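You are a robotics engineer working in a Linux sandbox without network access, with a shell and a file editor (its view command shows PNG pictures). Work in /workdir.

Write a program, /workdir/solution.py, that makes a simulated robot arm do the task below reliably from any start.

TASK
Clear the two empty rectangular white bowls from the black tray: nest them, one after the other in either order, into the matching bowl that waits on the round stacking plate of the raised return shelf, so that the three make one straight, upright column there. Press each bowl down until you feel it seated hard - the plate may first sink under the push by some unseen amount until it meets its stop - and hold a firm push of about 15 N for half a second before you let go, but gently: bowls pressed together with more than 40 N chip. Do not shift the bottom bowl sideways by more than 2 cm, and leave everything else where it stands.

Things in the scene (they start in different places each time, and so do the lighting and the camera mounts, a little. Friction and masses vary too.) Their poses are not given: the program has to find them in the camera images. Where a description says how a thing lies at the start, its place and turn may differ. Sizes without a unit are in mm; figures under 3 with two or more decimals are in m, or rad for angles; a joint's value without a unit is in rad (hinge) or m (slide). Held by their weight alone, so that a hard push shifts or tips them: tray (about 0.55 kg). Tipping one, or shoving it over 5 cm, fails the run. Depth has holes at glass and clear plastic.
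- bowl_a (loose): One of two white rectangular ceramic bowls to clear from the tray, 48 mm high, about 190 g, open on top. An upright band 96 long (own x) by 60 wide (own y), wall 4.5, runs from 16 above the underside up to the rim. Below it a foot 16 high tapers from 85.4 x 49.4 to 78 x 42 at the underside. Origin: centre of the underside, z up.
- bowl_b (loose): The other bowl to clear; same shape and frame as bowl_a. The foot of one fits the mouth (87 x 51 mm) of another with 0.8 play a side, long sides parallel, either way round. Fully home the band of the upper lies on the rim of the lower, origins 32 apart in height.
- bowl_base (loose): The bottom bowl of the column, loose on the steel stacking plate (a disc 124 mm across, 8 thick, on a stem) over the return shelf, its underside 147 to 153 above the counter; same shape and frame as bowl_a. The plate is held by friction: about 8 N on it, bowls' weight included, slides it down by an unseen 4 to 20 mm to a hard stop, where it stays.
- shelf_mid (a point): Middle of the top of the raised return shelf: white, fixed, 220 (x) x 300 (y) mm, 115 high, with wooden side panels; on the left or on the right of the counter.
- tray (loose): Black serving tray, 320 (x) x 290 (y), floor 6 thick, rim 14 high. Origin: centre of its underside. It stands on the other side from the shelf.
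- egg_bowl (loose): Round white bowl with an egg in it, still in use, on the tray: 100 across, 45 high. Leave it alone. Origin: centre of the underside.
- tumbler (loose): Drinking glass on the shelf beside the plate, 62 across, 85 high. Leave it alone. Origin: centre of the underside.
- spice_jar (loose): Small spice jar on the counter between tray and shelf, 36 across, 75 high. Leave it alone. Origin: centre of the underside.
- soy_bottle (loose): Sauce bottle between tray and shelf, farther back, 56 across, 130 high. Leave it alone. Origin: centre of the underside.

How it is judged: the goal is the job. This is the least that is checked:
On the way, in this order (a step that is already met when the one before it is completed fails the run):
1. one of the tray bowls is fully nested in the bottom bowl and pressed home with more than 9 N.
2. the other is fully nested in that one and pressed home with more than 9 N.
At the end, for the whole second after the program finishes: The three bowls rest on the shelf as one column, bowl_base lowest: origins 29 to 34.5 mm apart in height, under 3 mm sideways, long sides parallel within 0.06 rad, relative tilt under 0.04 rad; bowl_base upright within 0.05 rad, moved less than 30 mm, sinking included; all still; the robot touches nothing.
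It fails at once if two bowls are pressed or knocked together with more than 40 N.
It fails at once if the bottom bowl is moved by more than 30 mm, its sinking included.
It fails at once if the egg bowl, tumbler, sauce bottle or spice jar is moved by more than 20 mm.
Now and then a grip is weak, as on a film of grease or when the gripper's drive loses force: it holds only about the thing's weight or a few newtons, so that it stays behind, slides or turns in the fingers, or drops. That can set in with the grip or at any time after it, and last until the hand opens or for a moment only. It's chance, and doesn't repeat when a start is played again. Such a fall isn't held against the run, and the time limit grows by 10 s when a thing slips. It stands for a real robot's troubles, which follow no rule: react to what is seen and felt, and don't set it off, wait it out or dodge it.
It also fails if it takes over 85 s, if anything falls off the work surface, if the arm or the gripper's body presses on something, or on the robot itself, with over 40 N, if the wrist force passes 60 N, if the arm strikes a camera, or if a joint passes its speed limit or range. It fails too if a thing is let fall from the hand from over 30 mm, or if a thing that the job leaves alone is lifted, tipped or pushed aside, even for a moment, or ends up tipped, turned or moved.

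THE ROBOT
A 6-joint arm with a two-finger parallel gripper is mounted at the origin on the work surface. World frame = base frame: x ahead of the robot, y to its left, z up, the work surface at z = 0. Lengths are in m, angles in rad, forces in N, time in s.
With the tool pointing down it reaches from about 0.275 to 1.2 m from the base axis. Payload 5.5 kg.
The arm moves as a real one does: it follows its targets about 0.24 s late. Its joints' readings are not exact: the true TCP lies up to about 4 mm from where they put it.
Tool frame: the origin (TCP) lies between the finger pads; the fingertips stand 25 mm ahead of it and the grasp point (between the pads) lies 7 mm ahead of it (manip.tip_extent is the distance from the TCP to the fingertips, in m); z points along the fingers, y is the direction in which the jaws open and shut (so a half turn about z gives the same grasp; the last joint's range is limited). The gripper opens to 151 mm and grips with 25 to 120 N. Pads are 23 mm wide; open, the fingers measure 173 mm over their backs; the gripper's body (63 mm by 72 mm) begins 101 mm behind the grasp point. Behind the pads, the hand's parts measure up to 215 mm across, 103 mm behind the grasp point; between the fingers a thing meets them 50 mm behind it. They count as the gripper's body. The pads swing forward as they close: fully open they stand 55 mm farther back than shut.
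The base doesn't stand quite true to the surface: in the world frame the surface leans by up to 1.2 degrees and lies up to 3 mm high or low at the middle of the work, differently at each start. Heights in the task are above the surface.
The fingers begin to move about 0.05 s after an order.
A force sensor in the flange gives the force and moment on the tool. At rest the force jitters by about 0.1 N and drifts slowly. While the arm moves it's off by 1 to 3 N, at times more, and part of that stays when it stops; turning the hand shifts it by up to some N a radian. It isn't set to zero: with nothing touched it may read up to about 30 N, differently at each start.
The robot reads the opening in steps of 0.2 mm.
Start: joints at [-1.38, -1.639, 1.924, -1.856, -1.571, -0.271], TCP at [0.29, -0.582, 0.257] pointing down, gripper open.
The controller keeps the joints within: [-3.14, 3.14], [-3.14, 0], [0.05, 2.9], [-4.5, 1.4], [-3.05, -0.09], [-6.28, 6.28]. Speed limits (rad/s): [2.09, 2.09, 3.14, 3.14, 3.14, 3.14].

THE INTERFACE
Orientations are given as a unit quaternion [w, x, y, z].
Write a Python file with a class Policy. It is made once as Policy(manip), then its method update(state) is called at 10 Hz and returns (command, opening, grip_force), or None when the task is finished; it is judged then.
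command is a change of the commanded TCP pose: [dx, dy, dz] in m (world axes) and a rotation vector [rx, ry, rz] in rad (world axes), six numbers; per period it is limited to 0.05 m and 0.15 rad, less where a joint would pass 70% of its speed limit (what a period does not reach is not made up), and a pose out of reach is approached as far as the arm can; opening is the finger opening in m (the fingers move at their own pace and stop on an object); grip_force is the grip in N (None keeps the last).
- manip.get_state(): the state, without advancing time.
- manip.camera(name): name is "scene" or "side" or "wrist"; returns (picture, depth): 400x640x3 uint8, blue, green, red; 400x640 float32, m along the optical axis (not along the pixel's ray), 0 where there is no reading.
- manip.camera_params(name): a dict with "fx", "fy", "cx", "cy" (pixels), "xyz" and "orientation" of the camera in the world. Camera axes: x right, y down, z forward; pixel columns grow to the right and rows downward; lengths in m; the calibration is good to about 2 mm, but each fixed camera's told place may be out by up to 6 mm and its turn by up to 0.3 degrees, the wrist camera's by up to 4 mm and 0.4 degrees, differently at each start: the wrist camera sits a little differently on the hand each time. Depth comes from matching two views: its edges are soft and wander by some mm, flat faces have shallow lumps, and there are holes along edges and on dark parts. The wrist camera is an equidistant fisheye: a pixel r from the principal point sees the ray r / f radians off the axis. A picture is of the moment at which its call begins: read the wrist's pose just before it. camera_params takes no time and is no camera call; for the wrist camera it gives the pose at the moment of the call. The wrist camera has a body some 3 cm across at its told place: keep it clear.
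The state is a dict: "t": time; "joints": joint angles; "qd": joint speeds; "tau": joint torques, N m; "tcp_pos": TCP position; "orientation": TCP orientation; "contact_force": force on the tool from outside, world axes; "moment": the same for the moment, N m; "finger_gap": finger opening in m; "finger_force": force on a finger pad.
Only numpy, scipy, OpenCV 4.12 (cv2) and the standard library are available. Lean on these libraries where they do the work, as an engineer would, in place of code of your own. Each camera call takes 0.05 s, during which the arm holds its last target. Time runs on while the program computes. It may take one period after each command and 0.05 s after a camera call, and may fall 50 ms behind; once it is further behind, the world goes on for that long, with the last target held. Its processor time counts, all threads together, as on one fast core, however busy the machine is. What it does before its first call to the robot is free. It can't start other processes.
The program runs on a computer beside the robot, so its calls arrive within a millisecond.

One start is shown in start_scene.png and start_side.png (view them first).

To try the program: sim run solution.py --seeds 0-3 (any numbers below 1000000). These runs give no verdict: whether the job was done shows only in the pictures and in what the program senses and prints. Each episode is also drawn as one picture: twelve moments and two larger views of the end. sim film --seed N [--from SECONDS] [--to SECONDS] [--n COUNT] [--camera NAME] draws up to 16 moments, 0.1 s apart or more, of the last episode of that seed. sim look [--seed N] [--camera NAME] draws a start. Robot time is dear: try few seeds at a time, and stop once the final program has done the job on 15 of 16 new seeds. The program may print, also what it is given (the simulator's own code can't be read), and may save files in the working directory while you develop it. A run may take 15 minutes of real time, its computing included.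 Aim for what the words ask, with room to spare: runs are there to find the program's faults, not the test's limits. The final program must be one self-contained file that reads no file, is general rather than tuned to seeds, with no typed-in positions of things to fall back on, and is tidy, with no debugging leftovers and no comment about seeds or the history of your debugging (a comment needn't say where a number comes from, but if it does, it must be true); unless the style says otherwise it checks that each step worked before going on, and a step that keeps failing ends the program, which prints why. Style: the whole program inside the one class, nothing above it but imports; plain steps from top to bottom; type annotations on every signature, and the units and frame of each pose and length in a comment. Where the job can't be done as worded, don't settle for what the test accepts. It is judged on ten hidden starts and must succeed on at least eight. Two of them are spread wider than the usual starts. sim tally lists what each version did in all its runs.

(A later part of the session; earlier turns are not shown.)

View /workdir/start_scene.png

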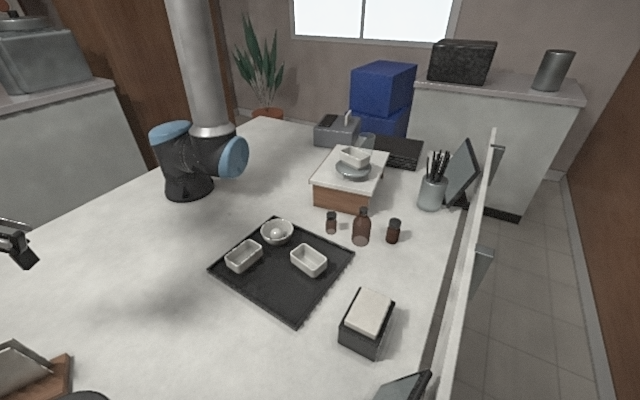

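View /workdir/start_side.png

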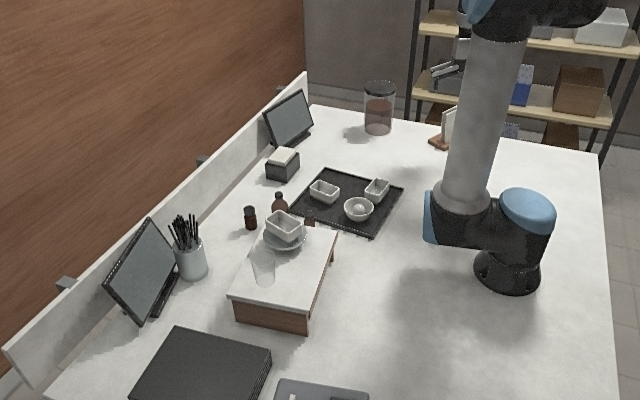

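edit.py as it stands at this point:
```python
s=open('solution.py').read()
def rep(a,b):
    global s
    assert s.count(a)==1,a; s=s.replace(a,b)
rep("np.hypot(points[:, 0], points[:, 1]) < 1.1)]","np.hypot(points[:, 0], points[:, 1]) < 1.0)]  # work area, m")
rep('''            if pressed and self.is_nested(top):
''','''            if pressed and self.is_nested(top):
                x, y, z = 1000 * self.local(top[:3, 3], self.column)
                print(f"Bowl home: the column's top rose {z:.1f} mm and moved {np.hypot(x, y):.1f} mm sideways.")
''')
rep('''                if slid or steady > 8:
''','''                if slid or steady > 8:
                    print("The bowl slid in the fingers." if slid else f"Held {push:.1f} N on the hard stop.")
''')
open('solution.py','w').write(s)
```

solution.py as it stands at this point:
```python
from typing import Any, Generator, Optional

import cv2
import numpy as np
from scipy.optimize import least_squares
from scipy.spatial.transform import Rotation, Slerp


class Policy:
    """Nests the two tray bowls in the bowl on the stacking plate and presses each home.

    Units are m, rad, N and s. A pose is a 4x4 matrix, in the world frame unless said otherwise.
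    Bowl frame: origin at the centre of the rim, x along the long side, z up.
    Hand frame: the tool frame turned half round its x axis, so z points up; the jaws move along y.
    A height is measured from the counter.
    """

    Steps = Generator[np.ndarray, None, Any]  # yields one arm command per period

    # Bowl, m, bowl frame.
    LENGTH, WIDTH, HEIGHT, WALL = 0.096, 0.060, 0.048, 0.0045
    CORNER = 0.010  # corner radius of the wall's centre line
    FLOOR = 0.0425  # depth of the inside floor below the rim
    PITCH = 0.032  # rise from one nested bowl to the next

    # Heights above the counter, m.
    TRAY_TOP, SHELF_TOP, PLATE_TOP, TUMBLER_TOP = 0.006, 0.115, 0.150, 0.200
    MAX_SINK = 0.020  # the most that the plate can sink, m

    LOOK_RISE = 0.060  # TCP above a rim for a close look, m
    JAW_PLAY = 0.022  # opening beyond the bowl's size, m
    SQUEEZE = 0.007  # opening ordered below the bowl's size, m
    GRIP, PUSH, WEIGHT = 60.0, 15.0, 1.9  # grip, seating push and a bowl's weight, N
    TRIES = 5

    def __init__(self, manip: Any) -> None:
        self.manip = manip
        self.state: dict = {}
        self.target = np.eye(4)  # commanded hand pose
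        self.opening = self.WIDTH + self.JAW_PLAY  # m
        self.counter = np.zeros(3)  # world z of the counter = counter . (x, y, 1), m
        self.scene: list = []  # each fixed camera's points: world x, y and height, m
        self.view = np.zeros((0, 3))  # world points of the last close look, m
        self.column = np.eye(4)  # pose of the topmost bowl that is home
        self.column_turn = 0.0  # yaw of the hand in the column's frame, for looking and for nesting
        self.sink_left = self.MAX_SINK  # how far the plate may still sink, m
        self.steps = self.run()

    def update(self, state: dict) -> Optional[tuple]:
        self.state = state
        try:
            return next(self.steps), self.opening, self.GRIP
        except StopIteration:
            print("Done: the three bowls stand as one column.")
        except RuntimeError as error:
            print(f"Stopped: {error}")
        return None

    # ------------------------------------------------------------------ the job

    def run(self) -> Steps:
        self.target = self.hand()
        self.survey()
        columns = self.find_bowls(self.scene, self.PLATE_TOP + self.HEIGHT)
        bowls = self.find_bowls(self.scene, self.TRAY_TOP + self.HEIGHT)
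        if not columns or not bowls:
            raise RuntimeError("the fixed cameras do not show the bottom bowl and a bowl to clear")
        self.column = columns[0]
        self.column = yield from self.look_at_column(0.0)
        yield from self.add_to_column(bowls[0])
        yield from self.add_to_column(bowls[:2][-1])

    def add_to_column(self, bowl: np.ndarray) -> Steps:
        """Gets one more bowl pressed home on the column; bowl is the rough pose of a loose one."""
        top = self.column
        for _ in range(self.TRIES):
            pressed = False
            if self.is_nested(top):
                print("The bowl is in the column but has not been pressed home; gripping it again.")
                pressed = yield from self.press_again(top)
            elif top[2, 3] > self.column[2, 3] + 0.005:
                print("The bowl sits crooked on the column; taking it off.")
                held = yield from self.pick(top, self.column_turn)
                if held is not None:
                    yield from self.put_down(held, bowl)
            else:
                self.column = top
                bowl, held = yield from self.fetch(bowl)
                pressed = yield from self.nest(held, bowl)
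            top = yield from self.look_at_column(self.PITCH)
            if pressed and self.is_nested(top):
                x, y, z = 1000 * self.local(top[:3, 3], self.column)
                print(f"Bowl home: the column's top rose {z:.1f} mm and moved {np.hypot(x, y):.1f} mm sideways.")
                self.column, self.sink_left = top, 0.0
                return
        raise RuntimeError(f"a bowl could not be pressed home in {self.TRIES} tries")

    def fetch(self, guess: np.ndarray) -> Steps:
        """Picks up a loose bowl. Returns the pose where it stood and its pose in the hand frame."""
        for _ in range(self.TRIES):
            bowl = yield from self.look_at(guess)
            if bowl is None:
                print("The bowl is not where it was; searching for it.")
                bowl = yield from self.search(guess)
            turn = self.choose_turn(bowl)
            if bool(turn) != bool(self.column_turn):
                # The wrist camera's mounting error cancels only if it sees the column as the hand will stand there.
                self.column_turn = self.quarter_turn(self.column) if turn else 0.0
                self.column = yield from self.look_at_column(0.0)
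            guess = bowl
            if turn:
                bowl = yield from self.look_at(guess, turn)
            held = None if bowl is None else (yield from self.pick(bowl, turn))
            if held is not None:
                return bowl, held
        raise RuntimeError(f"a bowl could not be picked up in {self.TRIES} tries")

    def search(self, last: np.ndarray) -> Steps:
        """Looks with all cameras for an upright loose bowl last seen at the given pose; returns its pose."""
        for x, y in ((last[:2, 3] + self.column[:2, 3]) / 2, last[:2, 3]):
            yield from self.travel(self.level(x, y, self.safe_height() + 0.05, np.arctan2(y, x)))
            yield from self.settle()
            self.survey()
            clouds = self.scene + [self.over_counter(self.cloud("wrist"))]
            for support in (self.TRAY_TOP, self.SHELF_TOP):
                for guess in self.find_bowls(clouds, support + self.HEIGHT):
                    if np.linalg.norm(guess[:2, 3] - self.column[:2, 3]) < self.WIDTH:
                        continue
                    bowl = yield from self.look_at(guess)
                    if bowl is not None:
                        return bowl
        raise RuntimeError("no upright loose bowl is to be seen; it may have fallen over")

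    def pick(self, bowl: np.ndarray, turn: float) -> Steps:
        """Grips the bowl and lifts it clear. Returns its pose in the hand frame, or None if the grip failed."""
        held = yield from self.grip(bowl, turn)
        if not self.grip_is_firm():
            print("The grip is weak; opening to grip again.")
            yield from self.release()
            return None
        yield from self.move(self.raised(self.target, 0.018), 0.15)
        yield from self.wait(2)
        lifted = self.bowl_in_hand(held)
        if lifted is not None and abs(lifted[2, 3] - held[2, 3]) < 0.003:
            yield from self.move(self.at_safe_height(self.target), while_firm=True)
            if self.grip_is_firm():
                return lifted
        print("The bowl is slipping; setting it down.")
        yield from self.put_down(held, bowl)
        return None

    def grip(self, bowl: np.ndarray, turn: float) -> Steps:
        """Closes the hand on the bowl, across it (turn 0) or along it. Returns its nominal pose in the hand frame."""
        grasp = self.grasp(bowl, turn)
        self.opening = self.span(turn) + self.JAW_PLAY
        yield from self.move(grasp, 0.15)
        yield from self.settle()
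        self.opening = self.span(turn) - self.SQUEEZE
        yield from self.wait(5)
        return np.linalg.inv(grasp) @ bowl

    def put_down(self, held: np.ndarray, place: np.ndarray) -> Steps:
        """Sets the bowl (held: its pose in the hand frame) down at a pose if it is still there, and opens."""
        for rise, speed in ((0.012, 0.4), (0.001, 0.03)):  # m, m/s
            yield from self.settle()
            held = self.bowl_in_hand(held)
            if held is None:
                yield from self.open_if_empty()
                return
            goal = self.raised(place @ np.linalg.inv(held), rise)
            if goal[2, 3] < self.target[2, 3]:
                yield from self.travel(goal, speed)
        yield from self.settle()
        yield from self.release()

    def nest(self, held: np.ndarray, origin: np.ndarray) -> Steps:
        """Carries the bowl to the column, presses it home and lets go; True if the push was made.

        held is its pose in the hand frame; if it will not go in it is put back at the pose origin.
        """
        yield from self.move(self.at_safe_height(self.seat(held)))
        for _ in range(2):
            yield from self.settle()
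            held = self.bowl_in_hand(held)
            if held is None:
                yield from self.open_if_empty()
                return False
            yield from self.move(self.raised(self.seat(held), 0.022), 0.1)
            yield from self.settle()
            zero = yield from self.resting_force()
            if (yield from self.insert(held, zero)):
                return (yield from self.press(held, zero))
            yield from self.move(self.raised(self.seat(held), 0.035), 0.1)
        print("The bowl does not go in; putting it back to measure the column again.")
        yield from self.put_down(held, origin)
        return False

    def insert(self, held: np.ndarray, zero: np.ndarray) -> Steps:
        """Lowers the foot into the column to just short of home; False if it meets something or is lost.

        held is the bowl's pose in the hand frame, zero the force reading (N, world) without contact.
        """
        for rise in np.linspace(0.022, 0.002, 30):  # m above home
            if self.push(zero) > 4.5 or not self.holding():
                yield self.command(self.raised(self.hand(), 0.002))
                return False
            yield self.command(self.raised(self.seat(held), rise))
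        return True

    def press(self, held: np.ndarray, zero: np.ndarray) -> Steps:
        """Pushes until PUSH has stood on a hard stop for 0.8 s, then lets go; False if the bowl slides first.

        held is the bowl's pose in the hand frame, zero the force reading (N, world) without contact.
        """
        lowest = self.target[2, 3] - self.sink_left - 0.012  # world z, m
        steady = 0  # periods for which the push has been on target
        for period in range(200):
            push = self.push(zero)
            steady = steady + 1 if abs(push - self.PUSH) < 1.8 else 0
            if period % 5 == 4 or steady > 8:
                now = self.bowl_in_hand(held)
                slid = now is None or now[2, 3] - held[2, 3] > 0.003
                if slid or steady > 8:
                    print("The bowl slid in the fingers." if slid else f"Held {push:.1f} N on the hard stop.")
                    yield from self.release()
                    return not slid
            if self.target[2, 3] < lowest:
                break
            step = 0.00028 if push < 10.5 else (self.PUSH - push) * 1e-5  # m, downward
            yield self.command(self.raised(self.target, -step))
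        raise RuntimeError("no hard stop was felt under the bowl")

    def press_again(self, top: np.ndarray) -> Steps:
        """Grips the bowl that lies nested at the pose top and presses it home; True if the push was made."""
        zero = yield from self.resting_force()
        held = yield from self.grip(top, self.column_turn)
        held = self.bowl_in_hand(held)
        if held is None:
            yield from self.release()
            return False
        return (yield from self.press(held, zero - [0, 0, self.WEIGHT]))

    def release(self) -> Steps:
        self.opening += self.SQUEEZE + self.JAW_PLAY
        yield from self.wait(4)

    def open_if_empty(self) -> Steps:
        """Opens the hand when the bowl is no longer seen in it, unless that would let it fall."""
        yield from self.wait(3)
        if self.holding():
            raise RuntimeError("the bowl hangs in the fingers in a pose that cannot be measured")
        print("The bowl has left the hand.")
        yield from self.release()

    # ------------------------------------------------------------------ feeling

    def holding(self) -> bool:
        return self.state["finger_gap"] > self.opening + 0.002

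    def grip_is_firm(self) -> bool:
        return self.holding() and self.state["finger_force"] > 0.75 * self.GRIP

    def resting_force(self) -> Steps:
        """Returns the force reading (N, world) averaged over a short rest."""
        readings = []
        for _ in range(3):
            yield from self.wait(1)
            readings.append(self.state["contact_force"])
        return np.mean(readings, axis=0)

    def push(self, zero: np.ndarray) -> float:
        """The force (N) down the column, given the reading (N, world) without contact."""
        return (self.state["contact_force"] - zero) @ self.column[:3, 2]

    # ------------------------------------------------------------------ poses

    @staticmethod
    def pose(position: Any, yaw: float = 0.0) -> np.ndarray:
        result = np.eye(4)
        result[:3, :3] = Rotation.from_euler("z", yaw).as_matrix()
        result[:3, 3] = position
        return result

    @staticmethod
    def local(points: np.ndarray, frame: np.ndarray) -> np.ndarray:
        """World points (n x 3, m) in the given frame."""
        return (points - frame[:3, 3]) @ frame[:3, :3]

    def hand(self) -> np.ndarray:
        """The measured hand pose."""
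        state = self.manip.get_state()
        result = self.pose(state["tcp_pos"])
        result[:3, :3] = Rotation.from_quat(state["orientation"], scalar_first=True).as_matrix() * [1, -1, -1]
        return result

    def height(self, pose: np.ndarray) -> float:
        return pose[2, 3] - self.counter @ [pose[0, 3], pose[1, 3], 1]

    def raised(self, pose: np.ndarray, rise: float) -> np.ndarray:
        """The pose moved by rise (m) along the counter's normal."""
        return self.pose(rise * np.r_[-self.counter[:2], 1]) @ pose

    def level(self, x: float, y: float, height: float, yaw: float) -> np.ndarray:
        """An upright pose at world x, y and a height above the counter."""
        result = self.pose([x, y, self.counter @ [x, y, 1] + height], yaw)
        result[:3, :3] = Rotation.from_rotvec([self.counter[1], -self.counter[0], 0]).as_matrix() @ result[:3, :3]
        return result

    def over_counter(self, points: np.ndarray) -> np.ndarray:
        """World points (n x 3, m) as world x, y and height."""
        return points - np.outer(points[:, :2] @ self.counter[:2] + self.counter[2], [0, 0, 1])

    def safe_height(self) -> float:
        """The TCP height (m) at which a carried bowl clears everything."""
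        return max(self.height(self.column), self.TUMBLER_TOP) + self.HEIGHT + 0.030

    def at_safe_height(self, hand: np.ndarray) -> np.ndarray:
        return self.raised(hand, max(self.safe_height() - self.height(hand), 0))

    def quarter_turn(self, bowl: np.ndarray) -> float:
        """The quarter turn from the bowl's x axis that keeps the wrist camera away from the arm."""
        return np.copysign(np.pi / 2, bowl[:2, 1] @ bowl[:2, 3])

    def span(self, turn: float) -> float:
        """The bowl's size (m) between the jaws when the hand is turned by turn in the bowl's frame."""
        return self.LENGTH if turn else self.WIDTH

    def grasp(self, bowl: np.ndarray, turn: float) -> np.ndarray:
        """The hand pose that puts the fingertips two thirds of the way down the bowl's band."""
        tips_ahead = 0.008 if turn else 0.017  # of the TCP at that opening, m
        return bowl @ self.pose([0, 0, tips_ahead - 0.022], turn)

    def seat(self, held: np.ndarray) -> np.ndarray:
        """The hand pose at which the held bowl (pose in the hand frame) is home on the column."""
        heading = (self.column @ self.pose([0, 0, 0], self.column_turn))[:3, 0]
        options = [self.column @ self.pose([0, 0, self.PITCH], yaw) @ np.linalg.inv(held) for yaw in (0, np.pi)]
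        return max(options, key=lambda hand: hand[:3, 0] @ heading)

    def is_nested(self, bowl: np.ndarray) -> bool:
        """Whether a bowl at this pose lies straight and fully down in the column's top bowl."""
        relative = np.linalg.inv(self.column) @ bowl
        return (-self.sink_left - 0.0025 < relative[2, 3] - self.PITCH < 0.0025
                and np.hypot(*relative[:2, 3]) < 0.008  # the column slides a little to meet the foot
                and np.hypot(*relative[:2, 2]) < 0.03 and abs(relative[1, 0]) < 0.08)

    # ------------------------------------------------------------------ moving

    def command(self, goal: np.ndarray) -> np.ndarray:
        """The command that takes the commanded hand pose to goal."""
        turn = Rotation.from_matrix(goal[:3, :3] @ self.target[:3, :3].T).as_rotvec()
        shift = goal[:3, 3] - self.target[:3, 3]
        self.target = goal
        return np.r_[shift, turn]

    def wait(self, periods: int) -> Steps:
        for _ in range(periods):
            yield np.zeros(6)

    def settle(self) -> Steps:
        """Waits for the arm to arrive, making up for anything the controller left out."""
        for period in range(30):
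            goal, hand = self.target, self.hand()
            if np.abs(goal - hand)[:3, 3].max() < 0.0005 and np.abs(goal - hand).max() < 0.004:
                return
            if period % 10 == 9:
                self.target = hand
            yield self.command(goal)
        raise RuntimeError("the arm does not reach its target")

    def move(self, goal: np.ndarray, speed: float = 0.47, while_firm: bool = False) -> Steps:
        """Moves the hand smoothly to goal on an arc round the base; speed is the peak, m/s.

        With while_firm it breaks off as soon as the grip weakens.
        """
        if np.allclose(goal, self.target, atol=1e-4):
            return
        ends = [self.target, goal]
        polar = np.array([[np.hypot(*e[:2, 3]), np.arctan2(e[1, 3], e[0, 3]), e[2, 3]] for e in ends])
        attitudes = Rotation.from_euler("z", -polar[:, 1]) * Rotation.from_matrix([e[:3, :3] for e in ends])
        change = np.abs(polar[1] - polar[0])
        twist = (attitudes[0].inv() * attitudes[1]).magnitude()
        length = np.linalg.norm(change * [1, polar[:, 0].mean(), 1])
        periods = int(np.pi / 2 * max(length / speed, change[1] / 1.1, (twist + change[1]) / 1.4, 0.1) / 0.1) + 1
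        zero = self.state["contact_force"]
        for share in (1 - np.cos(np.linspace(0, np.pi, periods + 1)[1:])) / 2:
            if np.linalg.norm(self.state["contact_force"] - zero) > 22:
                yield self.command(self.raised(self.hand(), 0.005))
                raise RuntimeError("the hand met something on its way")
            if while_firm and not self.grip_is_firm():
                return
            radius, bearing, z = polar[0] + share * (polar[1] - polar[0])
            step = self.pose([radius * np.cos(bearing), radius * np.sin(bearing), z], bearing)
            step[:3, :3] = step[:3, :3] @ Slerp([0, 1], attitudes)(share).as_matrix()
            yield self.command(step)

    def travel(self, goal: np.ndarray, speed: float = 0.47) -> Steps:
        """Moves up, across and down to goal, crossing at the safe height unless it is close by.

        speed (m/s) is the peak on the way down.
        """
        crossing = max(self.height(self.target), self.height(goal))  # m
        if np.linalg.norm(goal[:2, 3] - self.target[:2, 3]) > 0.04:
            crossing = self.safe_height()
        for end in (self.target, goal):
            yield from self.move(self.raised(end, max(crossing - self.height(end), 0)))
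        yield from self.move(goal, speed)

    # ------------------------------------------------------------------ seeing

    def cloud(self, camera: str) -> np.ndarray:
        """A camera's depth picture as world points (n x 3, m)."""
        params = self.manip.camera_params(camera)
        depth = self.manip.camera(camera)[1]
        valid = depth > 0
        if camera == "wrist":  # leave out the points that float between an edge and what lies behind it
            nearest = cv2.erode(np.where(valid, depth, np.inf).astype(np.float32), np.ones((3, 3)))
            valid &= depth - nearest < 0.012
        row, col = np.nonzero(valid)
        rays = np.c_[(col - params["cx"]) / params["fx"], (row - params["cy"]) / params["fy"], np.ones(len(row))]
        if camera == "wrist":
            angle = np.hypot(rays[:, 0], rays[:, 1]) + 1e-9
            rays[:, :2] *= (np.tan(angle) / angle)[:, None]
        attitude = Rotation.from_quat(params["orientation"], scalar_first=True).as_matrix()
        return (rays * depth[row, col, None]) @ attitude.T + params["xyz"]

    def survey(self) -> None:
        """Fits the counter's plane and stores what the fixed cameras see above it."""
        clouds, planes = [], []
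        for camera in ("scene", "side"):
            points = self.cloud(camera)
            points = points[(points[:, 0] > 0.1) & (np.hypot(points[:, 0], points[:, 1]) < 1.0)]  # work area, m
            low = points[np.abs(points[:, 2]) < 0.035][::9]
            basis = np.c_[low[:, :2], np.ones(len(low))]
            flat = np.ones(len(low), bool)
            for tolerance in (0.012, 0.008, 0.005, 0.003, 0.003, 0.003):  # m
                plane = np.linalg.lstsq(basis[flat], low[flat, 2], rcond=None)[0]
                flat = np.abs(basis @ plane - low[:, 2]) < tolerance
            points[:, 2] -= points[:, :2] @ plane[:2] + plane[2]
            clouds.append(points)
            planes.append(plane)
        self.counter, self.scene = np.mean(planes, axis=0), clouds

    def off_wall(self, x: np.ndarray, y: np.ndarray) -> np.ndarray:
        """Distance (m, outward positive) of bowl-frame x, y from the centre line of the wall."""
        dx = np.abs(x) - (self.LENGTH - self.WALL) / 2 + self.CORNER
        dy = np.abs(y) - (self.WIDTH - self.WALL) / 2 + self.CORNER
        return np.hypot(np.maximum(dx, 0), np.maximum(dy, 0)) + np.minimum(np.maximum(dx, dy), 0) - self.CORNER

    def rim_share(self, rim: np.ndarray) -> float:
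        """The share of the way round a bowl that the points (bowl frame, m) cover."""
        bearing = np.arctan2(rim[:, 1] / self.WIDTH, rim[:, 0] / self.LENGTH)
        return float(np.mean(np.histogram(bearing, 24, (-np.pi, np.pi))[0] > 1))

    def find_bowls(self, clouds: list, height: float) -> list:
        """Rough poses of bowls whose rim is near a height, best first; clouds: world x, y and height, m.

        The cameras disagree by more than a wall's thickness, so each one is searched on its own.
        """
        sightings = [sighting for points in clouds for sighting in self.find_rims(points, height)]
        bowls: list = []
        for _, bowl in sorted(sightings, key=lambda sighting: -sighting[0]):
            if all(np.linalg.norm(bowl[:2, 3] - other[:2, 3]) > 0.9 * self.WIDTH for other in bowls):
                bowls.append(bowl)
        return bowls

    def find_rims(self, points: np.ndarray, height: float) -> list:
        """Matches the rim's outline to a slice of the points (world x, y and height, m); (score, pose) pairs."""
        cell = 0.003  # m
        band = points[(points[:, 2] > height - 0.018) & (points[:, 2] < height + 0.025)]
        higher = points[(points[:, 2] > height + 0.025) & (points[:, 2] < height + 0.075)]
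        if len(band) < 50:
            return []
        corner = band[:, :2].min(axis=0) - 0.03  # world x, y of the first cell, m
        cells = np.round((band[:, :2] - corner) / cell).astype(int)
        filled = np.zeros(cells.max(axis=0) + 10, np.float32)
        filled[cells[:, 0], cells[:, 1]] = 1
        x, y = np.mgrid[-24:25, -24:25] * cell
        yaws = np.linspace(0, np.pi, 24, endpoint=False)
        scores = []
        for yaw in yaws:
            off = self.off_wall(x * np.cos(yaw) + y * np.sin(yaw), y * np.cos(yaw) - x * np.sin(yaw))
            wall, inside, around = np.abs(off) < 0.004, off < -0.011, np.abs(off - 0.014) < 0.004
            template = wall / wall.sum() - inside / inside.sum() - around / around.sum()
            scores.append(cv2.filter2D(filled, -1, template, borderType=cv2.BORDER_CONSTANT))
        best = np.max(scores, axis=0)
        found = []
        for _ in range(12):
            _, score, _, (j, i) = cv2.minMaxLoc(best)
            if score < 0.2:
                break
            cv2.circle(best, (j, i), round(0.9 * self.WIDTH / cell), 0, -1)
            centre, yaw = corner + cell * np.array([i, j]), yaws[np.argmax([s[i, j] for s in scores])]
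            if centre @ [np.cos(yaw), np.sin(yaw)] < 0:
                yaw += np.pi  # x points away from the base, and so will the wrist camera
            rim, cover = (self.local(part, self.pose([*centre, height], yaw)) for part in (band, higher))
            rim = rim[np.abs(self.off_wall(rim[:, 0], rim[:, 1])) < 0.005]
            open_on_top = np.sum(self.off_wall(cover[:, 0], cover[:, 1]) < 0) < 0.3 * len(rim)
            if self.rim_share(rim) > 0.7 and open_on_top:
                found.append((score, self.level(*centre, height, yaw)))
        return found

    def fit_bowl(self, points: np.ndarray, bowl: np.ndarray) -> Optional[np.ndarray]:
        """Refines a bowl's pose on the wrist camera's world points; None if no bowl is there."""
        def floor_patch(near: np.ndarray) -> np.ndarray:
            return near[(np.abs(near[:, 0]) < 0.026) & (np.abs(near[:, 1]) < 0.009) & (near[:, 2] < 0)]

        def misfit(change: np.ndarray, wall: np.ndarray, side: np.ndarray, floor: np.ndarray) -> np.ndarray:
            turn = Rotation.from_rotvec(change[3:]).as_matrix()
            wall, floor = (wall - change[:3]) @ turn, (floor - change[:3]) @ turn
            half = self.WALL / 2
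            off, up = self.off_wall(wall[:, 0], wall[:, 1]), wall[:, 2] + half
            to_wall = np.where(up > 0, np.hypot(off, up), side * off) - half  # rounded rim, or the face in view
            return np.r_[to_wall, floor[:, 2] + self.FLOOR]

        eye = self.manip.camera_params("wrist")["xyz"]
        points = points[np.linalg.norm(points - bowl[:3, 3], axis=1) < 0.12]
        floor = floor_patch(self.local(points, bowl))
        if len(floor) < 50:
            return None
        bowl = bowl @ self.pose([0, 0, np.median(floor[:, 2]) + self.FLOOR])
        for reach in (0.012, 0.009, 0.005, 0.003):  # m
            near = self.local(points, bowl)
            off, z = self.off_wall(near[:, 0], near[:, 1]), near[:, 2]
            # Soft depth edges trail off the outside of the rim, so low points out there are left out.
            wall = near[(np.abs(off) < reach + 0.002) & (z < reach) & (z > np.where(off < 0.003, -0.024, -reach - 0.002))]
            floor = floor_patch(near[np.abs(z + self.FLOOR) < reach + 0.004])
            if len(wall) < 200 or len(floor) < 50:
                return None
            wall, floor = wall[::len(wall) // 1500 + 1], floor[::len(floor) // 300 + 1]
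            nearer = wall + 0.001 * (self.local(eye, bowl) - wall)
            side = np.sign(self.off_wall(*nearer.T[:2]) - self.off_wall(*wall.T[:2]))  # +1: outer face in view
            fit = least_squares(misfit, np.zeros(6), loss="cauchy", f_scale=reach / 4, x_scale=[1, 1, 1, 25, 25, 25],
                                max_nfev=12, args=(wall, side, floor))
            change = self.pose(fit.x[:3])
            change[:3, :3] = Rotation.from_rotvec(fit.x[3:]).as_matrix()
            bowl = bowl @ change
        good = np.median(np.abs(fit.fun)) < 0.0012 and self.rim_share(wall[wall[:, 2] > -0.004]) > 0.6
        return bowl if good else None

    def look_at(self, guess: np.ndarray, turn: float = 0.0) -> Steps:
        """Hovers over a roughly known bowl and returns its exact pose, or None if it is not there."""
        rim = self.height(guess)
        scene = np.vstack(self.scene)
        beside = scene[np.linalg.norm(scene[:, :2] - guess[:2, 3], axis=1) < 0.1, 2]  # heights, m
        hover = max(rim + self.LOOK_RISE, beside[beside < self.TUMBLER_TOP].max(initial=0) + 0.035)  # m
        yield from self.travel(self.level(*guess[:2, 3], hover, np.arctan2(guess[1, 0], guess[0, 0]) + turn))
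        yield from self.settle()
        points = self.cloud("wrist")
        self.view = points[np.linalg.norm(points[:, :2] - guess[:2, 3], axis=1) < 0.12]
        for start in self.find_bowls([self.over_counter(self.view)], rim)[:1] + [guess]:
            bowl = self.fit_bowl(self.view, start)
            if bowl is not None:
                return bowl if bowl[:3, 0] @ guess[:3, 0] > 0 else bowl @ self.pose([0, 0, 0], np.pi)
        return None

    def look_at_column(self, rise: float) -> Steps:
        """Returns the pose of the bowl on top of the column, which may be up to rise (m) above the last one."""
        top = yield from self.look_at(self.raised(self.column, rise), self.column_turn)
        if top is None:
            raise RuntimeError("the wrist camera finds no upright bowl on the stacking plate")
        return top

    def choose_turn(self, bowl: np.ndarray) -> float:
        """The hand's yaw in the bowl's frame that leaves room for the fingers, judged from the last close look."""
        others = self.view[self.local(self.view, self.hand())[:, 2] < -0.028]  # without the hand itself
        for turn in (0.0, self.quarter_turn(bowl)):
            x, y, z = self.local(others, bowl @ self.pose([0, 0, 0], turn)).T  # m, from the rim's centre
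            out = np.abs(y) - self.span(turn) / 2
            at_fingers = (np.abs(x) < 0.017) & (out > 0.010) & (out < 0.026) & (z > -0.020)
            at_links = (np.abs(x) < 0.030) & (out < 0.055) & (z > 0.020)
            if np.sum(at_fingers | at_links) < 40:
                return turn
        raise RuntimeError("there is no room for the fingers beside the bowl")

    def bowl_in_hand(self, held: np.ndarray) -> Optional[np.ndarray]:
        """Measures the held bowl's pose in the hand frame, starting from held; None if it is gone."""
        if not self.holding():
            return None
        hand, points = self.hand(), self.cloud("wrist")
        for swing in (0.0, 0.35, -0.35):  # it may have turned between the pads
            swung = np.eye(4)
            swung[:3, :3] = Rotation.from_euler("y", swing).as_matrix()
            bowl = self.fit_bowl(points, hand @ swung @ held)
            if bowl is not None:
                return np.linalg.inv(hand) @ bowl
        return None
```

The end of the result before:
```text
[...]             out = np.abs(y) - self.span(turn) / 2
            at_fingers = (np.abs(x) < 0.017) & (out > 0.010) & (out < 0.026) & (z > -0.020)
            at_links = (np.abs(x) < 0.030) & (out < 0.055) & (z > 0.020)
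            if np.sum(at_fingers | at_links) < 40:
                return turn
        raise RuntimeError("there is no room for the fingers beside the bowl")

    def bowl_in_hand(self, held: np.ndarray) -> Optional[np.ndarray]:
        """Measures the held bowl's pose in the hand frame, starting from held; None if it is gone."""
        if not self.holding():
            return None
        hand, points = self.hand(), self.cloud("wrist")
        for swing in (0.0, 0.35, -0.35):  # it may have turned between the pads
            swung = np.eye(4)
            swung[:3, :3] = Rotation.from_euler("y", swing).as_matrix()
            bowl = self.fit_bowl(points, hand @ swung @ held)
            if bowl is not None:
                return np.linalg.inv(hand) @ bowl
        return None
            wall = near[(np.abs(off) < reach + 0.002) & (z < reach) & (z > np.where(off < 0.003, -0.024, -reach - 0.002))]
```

```bash
cd /workdir; cat > edit.py <<'E'
s=open('solution.py').read()
def rep(a,b):
    global s
    assert s.count(a)==1,a; s=s.replace(a,b)
rep("yield from self.move(grasp, 0.15)","yield from self.travel(grasp, 0.15)")
rep("self.add_to_column(bowls[:2][-1])","self.add_to_column(bowls[1] if len(bowls) > 1 else bowls[0])  # if unseen, it is searched for")
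rep('''            wall = near[(np.abs(off) < reach + 0.002) & (z < reach) & (z > np.where(off < 0.003, -0.024, -reach - 0.002))]
''','''            lowest = np.where(off < 0.003, -0.024, -reach - 0.002)
            wall = near[(np.abs(off) < reach + 0.002) & (z < reach) & (z > lowest)]
''')
rep('''    def pose(position: Any, yaw: float = 0.0) -> np.ndarray:
''','''    def pose(position: Any, yaw: float = 0.0) -> np.ndarray:
        """A shift (m) with a turn about z, in whichever frame it is applied to."""
''')
rep('''    def height(self, pose: np.ndarray) -> float:
''','''    def height(self, pose: np.ndarray) -> float:
        """A world pose's height above the counter, m."""
''')
rep('''    def at_safe_height(self, hand: np.ndarray) -> np.ndarray:
''','''    def at_safe_height(self, hand: np.ndarray) -> np.ndarray:
        """The hand pose (world), raised to the safe height if it is lower."""
''')
rep("    A height is measured from the counter.\n","    A height is measured from the counter. Bare lengths in the code are in m, in the frame of the pose they act on.\n")
rep("0.05, np.arctan2(y, x)))","0.05, np.arctan2(y, x)))  # world x, y, m")
rep("self.raised(self.target, 0.018), 0.15)","self.raised(self.target, 0.018), 0.15)  # first lift, m and m/s")
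rep("self.raised(self.seat(held), 0.022), 0.1)","self.raised(self.seat(held), 0.022), 0.1)  # m above home: the foot just clears the rim")
rep("> 22:\n","> 22:  # N\n")
rep("> 4.5 or not self.holding():\n","> 4.5 or not self.holding():  # N, less than it takes to sink the plate\n")
open('solution.py','w').write(s)
E
python3 edit.py; awk 'length>120' solution.py; sim run solution.py --seeds 200-207
```

```text
seed 200: ran (46.05 s, 0.65 s of it while the program computed)
  peaks (forces smoothed over 0.04 s; joint_speed as a share of its limit): {'wrist_N': 15.84, 'joint_speed': 0.35}
  printed:
    Held 15.2 N on the hard stop.
    Bowl home: the column's top rose 21.9 mm and moved 0.9 mm sideways.
    Held 15.1 N on the hard stop.
    Bowl home: the column's top rose 32.1 mm and moved 0.6 mm sideways.
    Done: the three bowls stand as one column.
seed 201: ran (46.59 s, 0.64 s of it while the program computed)
  peaks (forces smoothed over 0.04 s; joint_speed as a share of its limit): {'wrist_N': 16.69, 'joint_speed': 0.35}
  printed:
    Held 15.8 N on the hard stop.
    Bowl home: the column's top rose 22.6 mm and moved 0.7 mm sideways.
    Held 15.3 N on the hard stop.
    Bowl home: the column's top rose 32.0 mm and moved 0.6 mm sideways.
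    Done: the three bowls stand as one column.
seed 202: ran (45.92 s, 0.67 s of it while the program computed)
  peaks (forces smoothed over 0.04 s; joint_speed as a share of its limit): {'wrist_N': 17.12, 'joint_speed': 0.33}
  printed:
    Held 15.1 N on the hard stop.
    Bowl home: the column's top rose 19.0 mm and moved 0.9 mm sideways.
    Held 15.4 N on the hard stop.
    Bowl home: the column's top rose 32.0 mm and moved 0.9 mm sideways.
    Done: the three bowls stand as one column.
seed 203: ran (49.55 s, 0.65 s of it while the program computed)
  peaks (forces smoothed over 0.04 s; joint_speed as a share of its limit): {'wrist_N': 17.44, 'joint_speed': 0.35}
  printed:
    Held 15.3 N on the hard stop.
    Bowl home: the column's top rose 19.2 mm and moved 0.7 mm sideways.
    Held 15.1 N on the hard stop.
    Bowl home: the column's top rose 32.1 mm and moved 0.8 mm sideways.
    Done: the three bowls stand as one column.
seed 204: ran (51.72 s, 0.62 s of it while the program computed)
  peaks (forces smoothed over 0.04 s; joint_speed as a share of its limit): {'wrist_N': 16.37, 'joint_speed': 0.33}
  printed:
    Held 15.1 N on the hard stop.
    Bowl home: the column's top rose 19.6 mm and moved 0.9 mm sideways.
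    Held 15.3 N on the hard stop.
    Bowl home: the column's top rose 32.1 mm and moved 0.9 mm sideways.
    Done: the three bowls stand as one column.
seed 205: ran (41.93 s, 0.62 s of it while the program computed)
  peaks (forces smoothed over 0.04 s; joint_speed as a share of its limit): {'wrist_N': 16.01, 'joint_speed': 0.38}
  printed:
    Held 15.4 N on the hard stop.
    Bowl home: the column's top rose 23.4 mm and moved 0.7 mm sideways.
    Held 15.4 N on the hard stop.
    Bowl home: the column's top rose 32.1 mm and moved 0.6 mm sideways.
    Done: the three bowls stand as one column.
seed 206: ran (45.82 s, 0.52 s of it while the program computed)
  peaks (forces smoothed over 0.04 s; joint_speed as a share of its limit): {'wrist_N': 17.1, 'joint_speed': 0.36}
  printed:
    Held 15.1 N on the hard stop.
    Bowl home: the column's top rose 20.6 mm and moved 0.2 mm sideways.
    Held 15.3 N on the hard stop.
    Bowl home: the column's top rose 32.1 mm and moved 0.6 mm sideways.
    Done: the three bowls stand as one column.
seed 207: ran (49.4 s, 0.55 s of it while the program computed)
  peaks (forces smoothed over 0.04 s; joint_speed as a share of its limit): {'wrist_N': 15.59, 'joint_speed': 0.38}
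  printed:
    Held 15.4 N on the hard stop.
    Bowl home: the column's top rose 15.1 mm and moved 0.9 mm sideways.
    Held 15.4 N on the hard stop.
    Bowl home: the column's top rose 32.1 mm and moved 0.8 mm sideways.
    Done: the three bowls stand as one column.
seed 200 drawn, picture: /workdir/pics/film_108_200.png
seed 201 drawn, picture: /workdir/pics/film_108_201.png
seed 202 drawn, picture: /workdir/pics/film_108_202.png
seed 203 drawn, picture: /workdir/pics/film_108_203.png
seed 204 drawn, picture: /workdir/pics/film_108_204.png
seed 205 drawn, picture: /workdir/pics/film_108_205.png
seed 206 drawn, picture: /workdir/pics/film_108_206.png
seed 207 drawn, picture: /workdir/pics/film_108_207.png
8 run
```

```bash
cd /workdir; sim run solution.py --seeds 208-215 | grep -v printed; python3 - <<'E'
import cv2,glob,numpy as np
ims=[]
for s in range(200,216):
    im=cv2.imread(glob.glob(f'pics/film_*_{s}.png')[0]);ims.append(cv2.resize(im[675:],None,fx=.75,fy=.75,interpolation=cv2.INTER_AREA))
for f,k in(('a.png',0),('b.png',8)): cv2.imwrite(f,np.vstack([np.hstack(ims[i:i+2]) for i in range(k,k+8,2)]))
E
sim tally | tail -8
```

View /workdir/a.png

View /workdir/b.png

```text
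seed 208: ran (44.38 s, 0.53 s of it while the program computed)
  peaks (forces smoothed over 0.04 s; joint_speed as a share of its limit): {'wrist_N': 14.6, 'joint_speed': 0.41}
    Held 14.9 N on the hard stop.
    Bowl home: the column's top rose 21.9 mm and moved 0.5 mm sideways.
    Held 15.7 N on the hard stop.
    Bowl home: the column's top rose 32.0 mm and moved 0.6 mm sideways.
    Done: the three bowls stand as one column.
seed 209: ran (46.03 s, 0.63 s of it while the program computed)
  peaks (forces smoothed over 0.04 s; joint_speed as a share of its limit): {'wrist_N': 15.72, 'joint_speed': 0.3}
    Held 15.1 N on the hard stop.
    Bowl home: the column's top rose 21.4 mm and moved 0.5 mm sideways.
    Held 15.0 N on the hard stop.
    Bowl home: the column's top rose 32.0 mm and moved 0.3 mm sideways.
    Done: the three bowls stand as one column.
seed 210: ran (48.5 s, 0.7 s of it while the program computed)
  peaks (forces smoothed over 0.04 s; joint_speed as a share of its limit): {'wrist_N': 15.02, 'joint_speed': 0.37}
    Held 15.4 N on the hard stop.
    Bowl home: the column's top rose 19.4 mm and moved 0.8 mm sideways.
    The bowl is slipping; setting it down.
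    The bowl has left the hand.
    Held 15.6 N on the hard stop.
    Bowl home: the column's top rose 32.1 mm and moved 1.0 mm sideways.
    Done: the three bowls stand as one column.
seed 211: ran (49.4 s, 0.6 s of it while the program computed)
  peaks (forces smoothed over 0.04 s; joint_speed as a share of its limit): {'wrist_N': 15.58, 'joint_speed': 0.34}
    Held 15.6 N on the hard stop.
    Bowl home: the column's top rose 21.4 mm and moved 0.6 mm sideways.
    Held 15.4 N on the hard stop.
    Bowl home: the column's top rose 32.1 mm and moved 0.5 mm sideways.
    Done: the three bowls stand as one column.
seed 212: ran (54.76 s, 0.61 s of it while the program computed)
  peaks (forces smoothed over 0.04 s; joint_speed as a share of its limit): {'wrist_N': 17.18, 'joint_speed': 0.32}
    The grip is weak; opening to grip again.
    Held 15.1 N on the hard stop.
    Bowl home: the column's top rose 13.7 mm and moved 0.7 mm sideways.
    Held 15.1 N on the hard stop.
    Bowl home: the column's top rose 32.2 mm and moved 0.7 mm sideways.
    Done: the three bowls stand as one column.
seed 213: ran (56.33 s, 0.63 s of it while the program computed)
  peaks (forces smoothed over 0.04 s; joint_speed as a share of its limit): {'wrist_N': 15.0, 'joint_speed': 0.36}
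    The grip is weak; opening to grip again.
    The bowl is slipping; setting it down.
    Held 15.1 N on the hard stop.
    Bowl home: the column's top rose 16.2 mm and moved 0.4 mm sideways.
    Held 15.9 N on the hard stop.
    Bowl home: the column's top rose 32.1 mm and moved 0.4 mm sideways.
    Done: the three bowls stand as one column.
seed 214: ran (44.71 s, 0.61 s of it while the program computed)
  peaks (forces smoothed over 0.04 s; joint_speed as a share of its limit): {'wrist_N': 16.4, 'joint_speed': 0.42}
    Held 15.5 N on the hard stop.
    Bowl home: the column's top rose 22.3 mm and moved 0.3 mm sideways.
    Held 15.2 N on the hard stop.
    Bowl home: the column's top rose 32.1 mm and moved 0.4 mm sideways.
    Done: the three bowls stand as one column.
seed 215: ran (54.53 s, 0.63 s of it while the program computed)
  peaks (forces smoothed over 0.04 s; joint_speed as a share of its limit): {'wrist_N': 17.44, 'joint_speed': 0.38}
    The bowl slid in the fingers.
    The bowl is in the column but has not been pressed home; gripping it again.
    Held 15.2 N on the hard stop.
    Bowl home: the column's top rose 26.2 mm and moved 1.2 mm sideways.
    The bowl is slipping; setting it down.
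    Held 15.6 N on the hard stop.
    Bowl home: the column's top rose 32.0 mm and moved 0.5 mm sideways.
    Done: the three bowls stand as one column.
seed 208 drawn, picture: /workdir/pics/film_116_208.png
seed 209 drawn, picture: /workdir/pics/film_116_209.png
seed 210 drawn, picture: /workdir/pics/film_116_210.png
seed 211 drawn, picture: /workdir/pics/film_116_211.png
seed 212 drawn, picture: /workdir/pics/film_116_212.png
seed 213 drawn, picture: /workdir/pics/film_116_213.png
seed 214 drawn, picture: /workdir/pics/film_116_214.png
seed 215 drawn, picture: /workdir/pics/film_116_215.png
8 run
version 4, dev.py: 12 runs, on seeds 2-13; peak wrist force 17 N, highest fall 0 mm, largest shift of a thing to be left alone 16 mm
version 5, drop.py: 8 runs, on seeds 14-21; peak wrist force 16 N, highest fall 191 mm, largest shift of a thing to be left alone 540 mm
version 6, dev.py: 4 runs, on seeds 22-25; peak wrist force 18 N, highest fall 0 mm, largest shift of a thing to be left alone 18 mm
version 7, force.py: 10 runs, on seeds 24-32; peak wrist force 19 N, highest fall 32 mm, largest shift of a thing to be left alone 18 mm
version 8, surv.py: 30 runs, on seeds 100-129; peak wrist force 0 N, highest fall 0 mm, largest shift of a thing to be left alone 0 mm
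version 9, surv.py: 24 runs, on seeds 100-123; peak wrist force 0 N, highest fall 0 mm, largest shift of a thing to be left alone 0 mm
version 10, egg.py: 2 runs, on seeds 104-105; peak wrist force 2 N, highest fall 0 mm, largest shift of a thing to be left alone 0 mm
version 11, solution.py as it stands: 16 runs, on seeds 200-215; peak wrist force 17 N, highest fall 11 mm, largest shift of a thing to be left alone 18 mm
```

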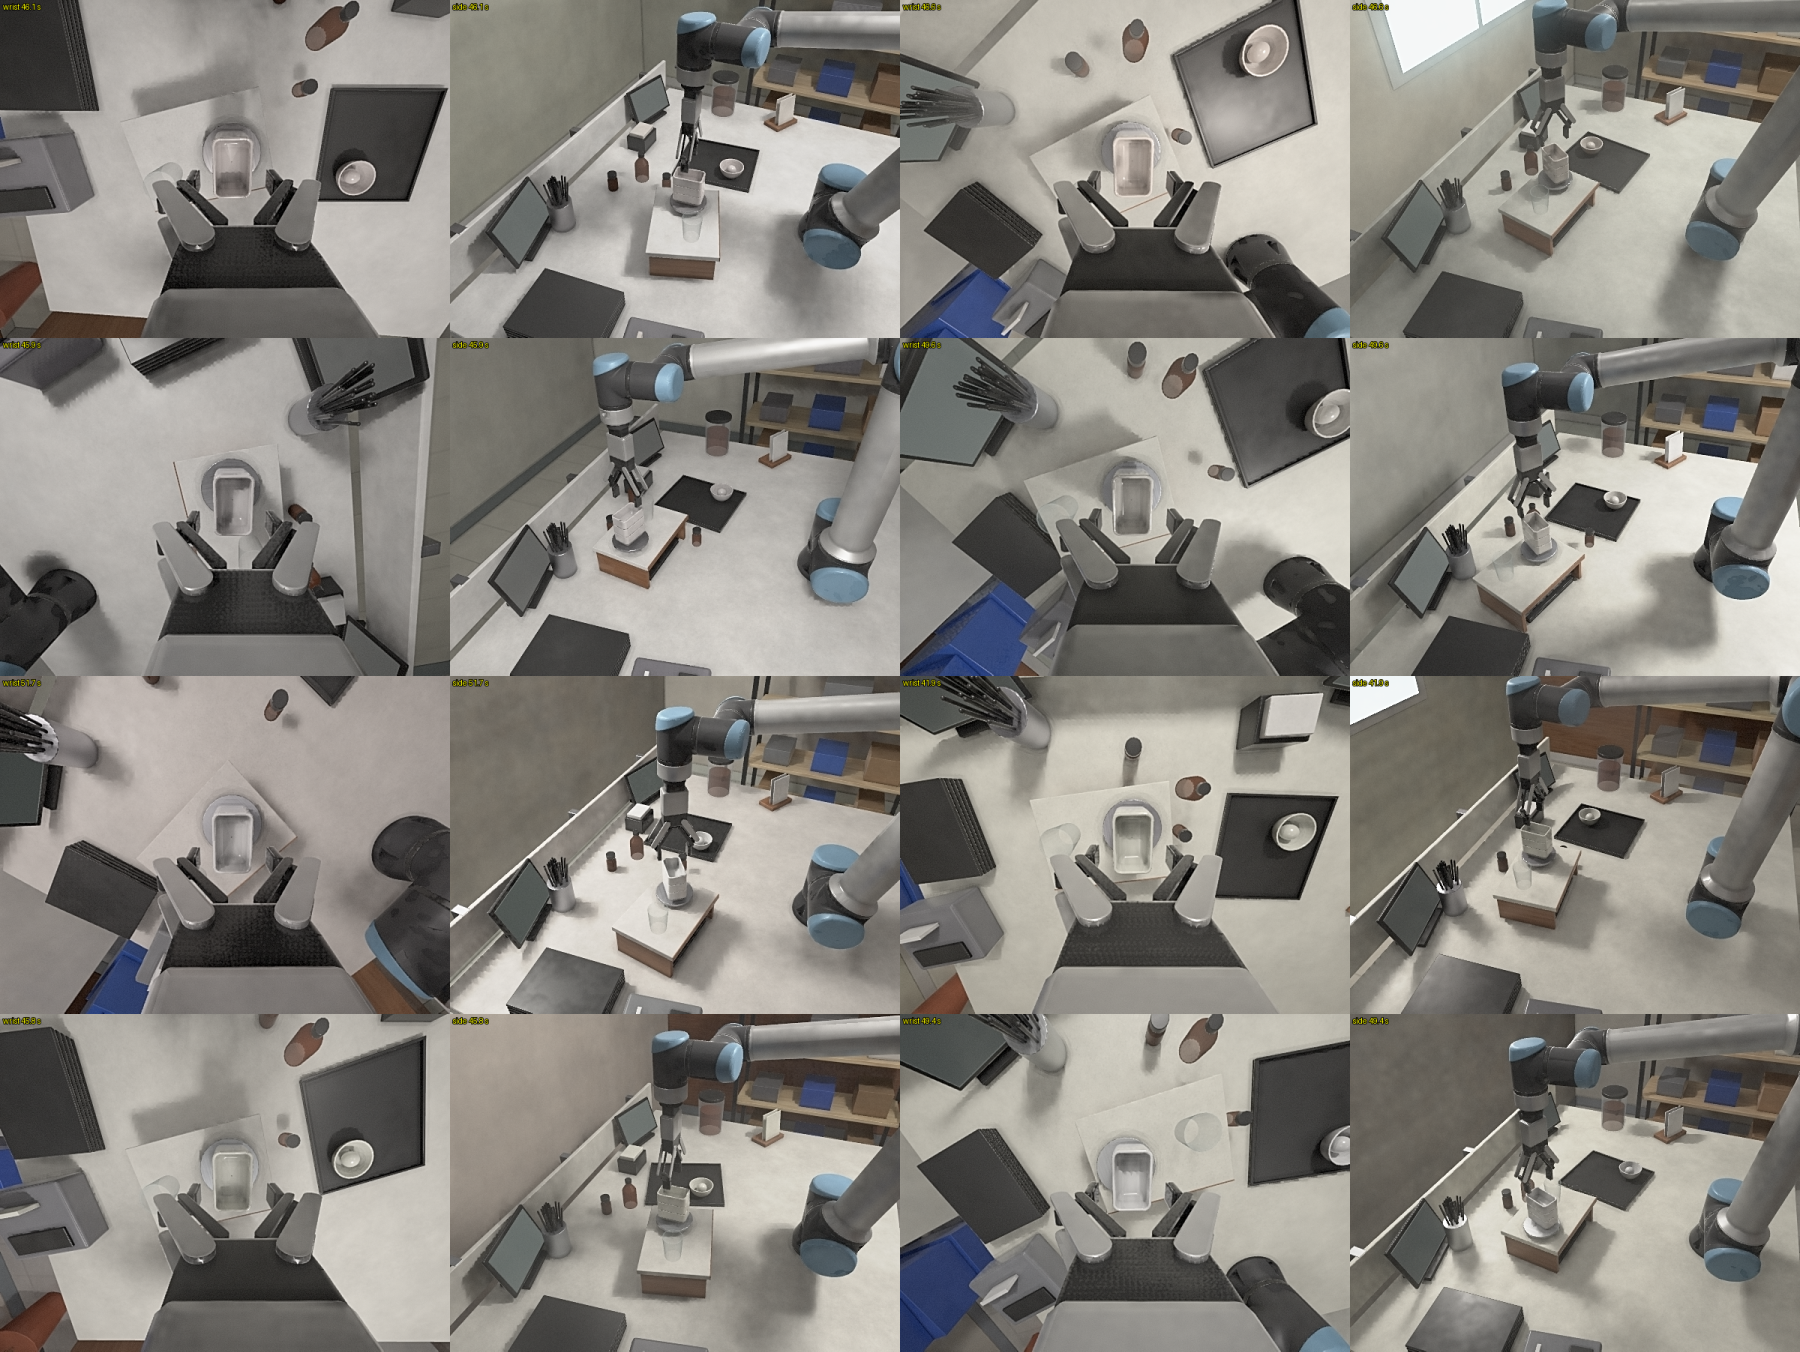

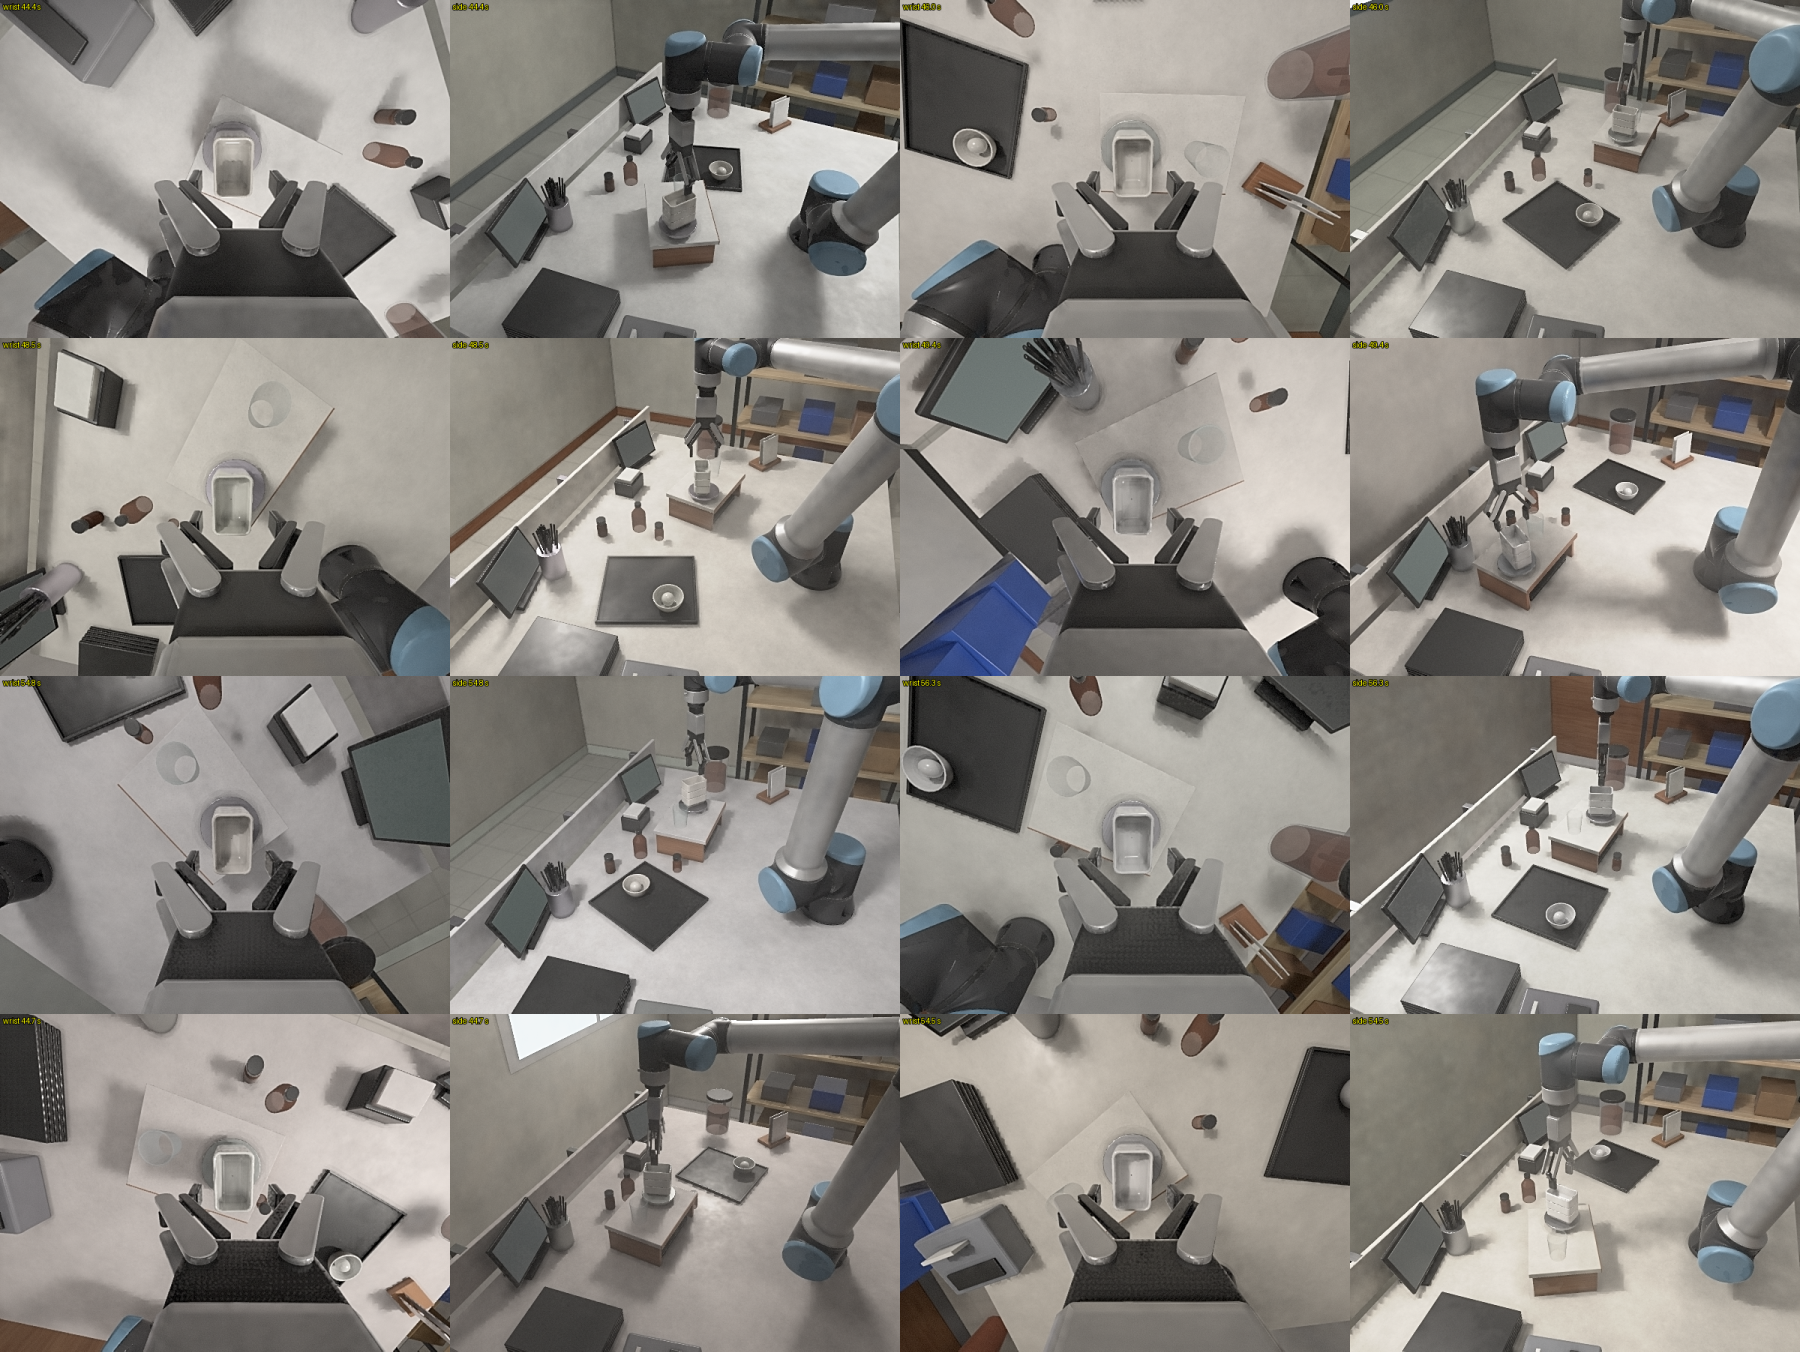

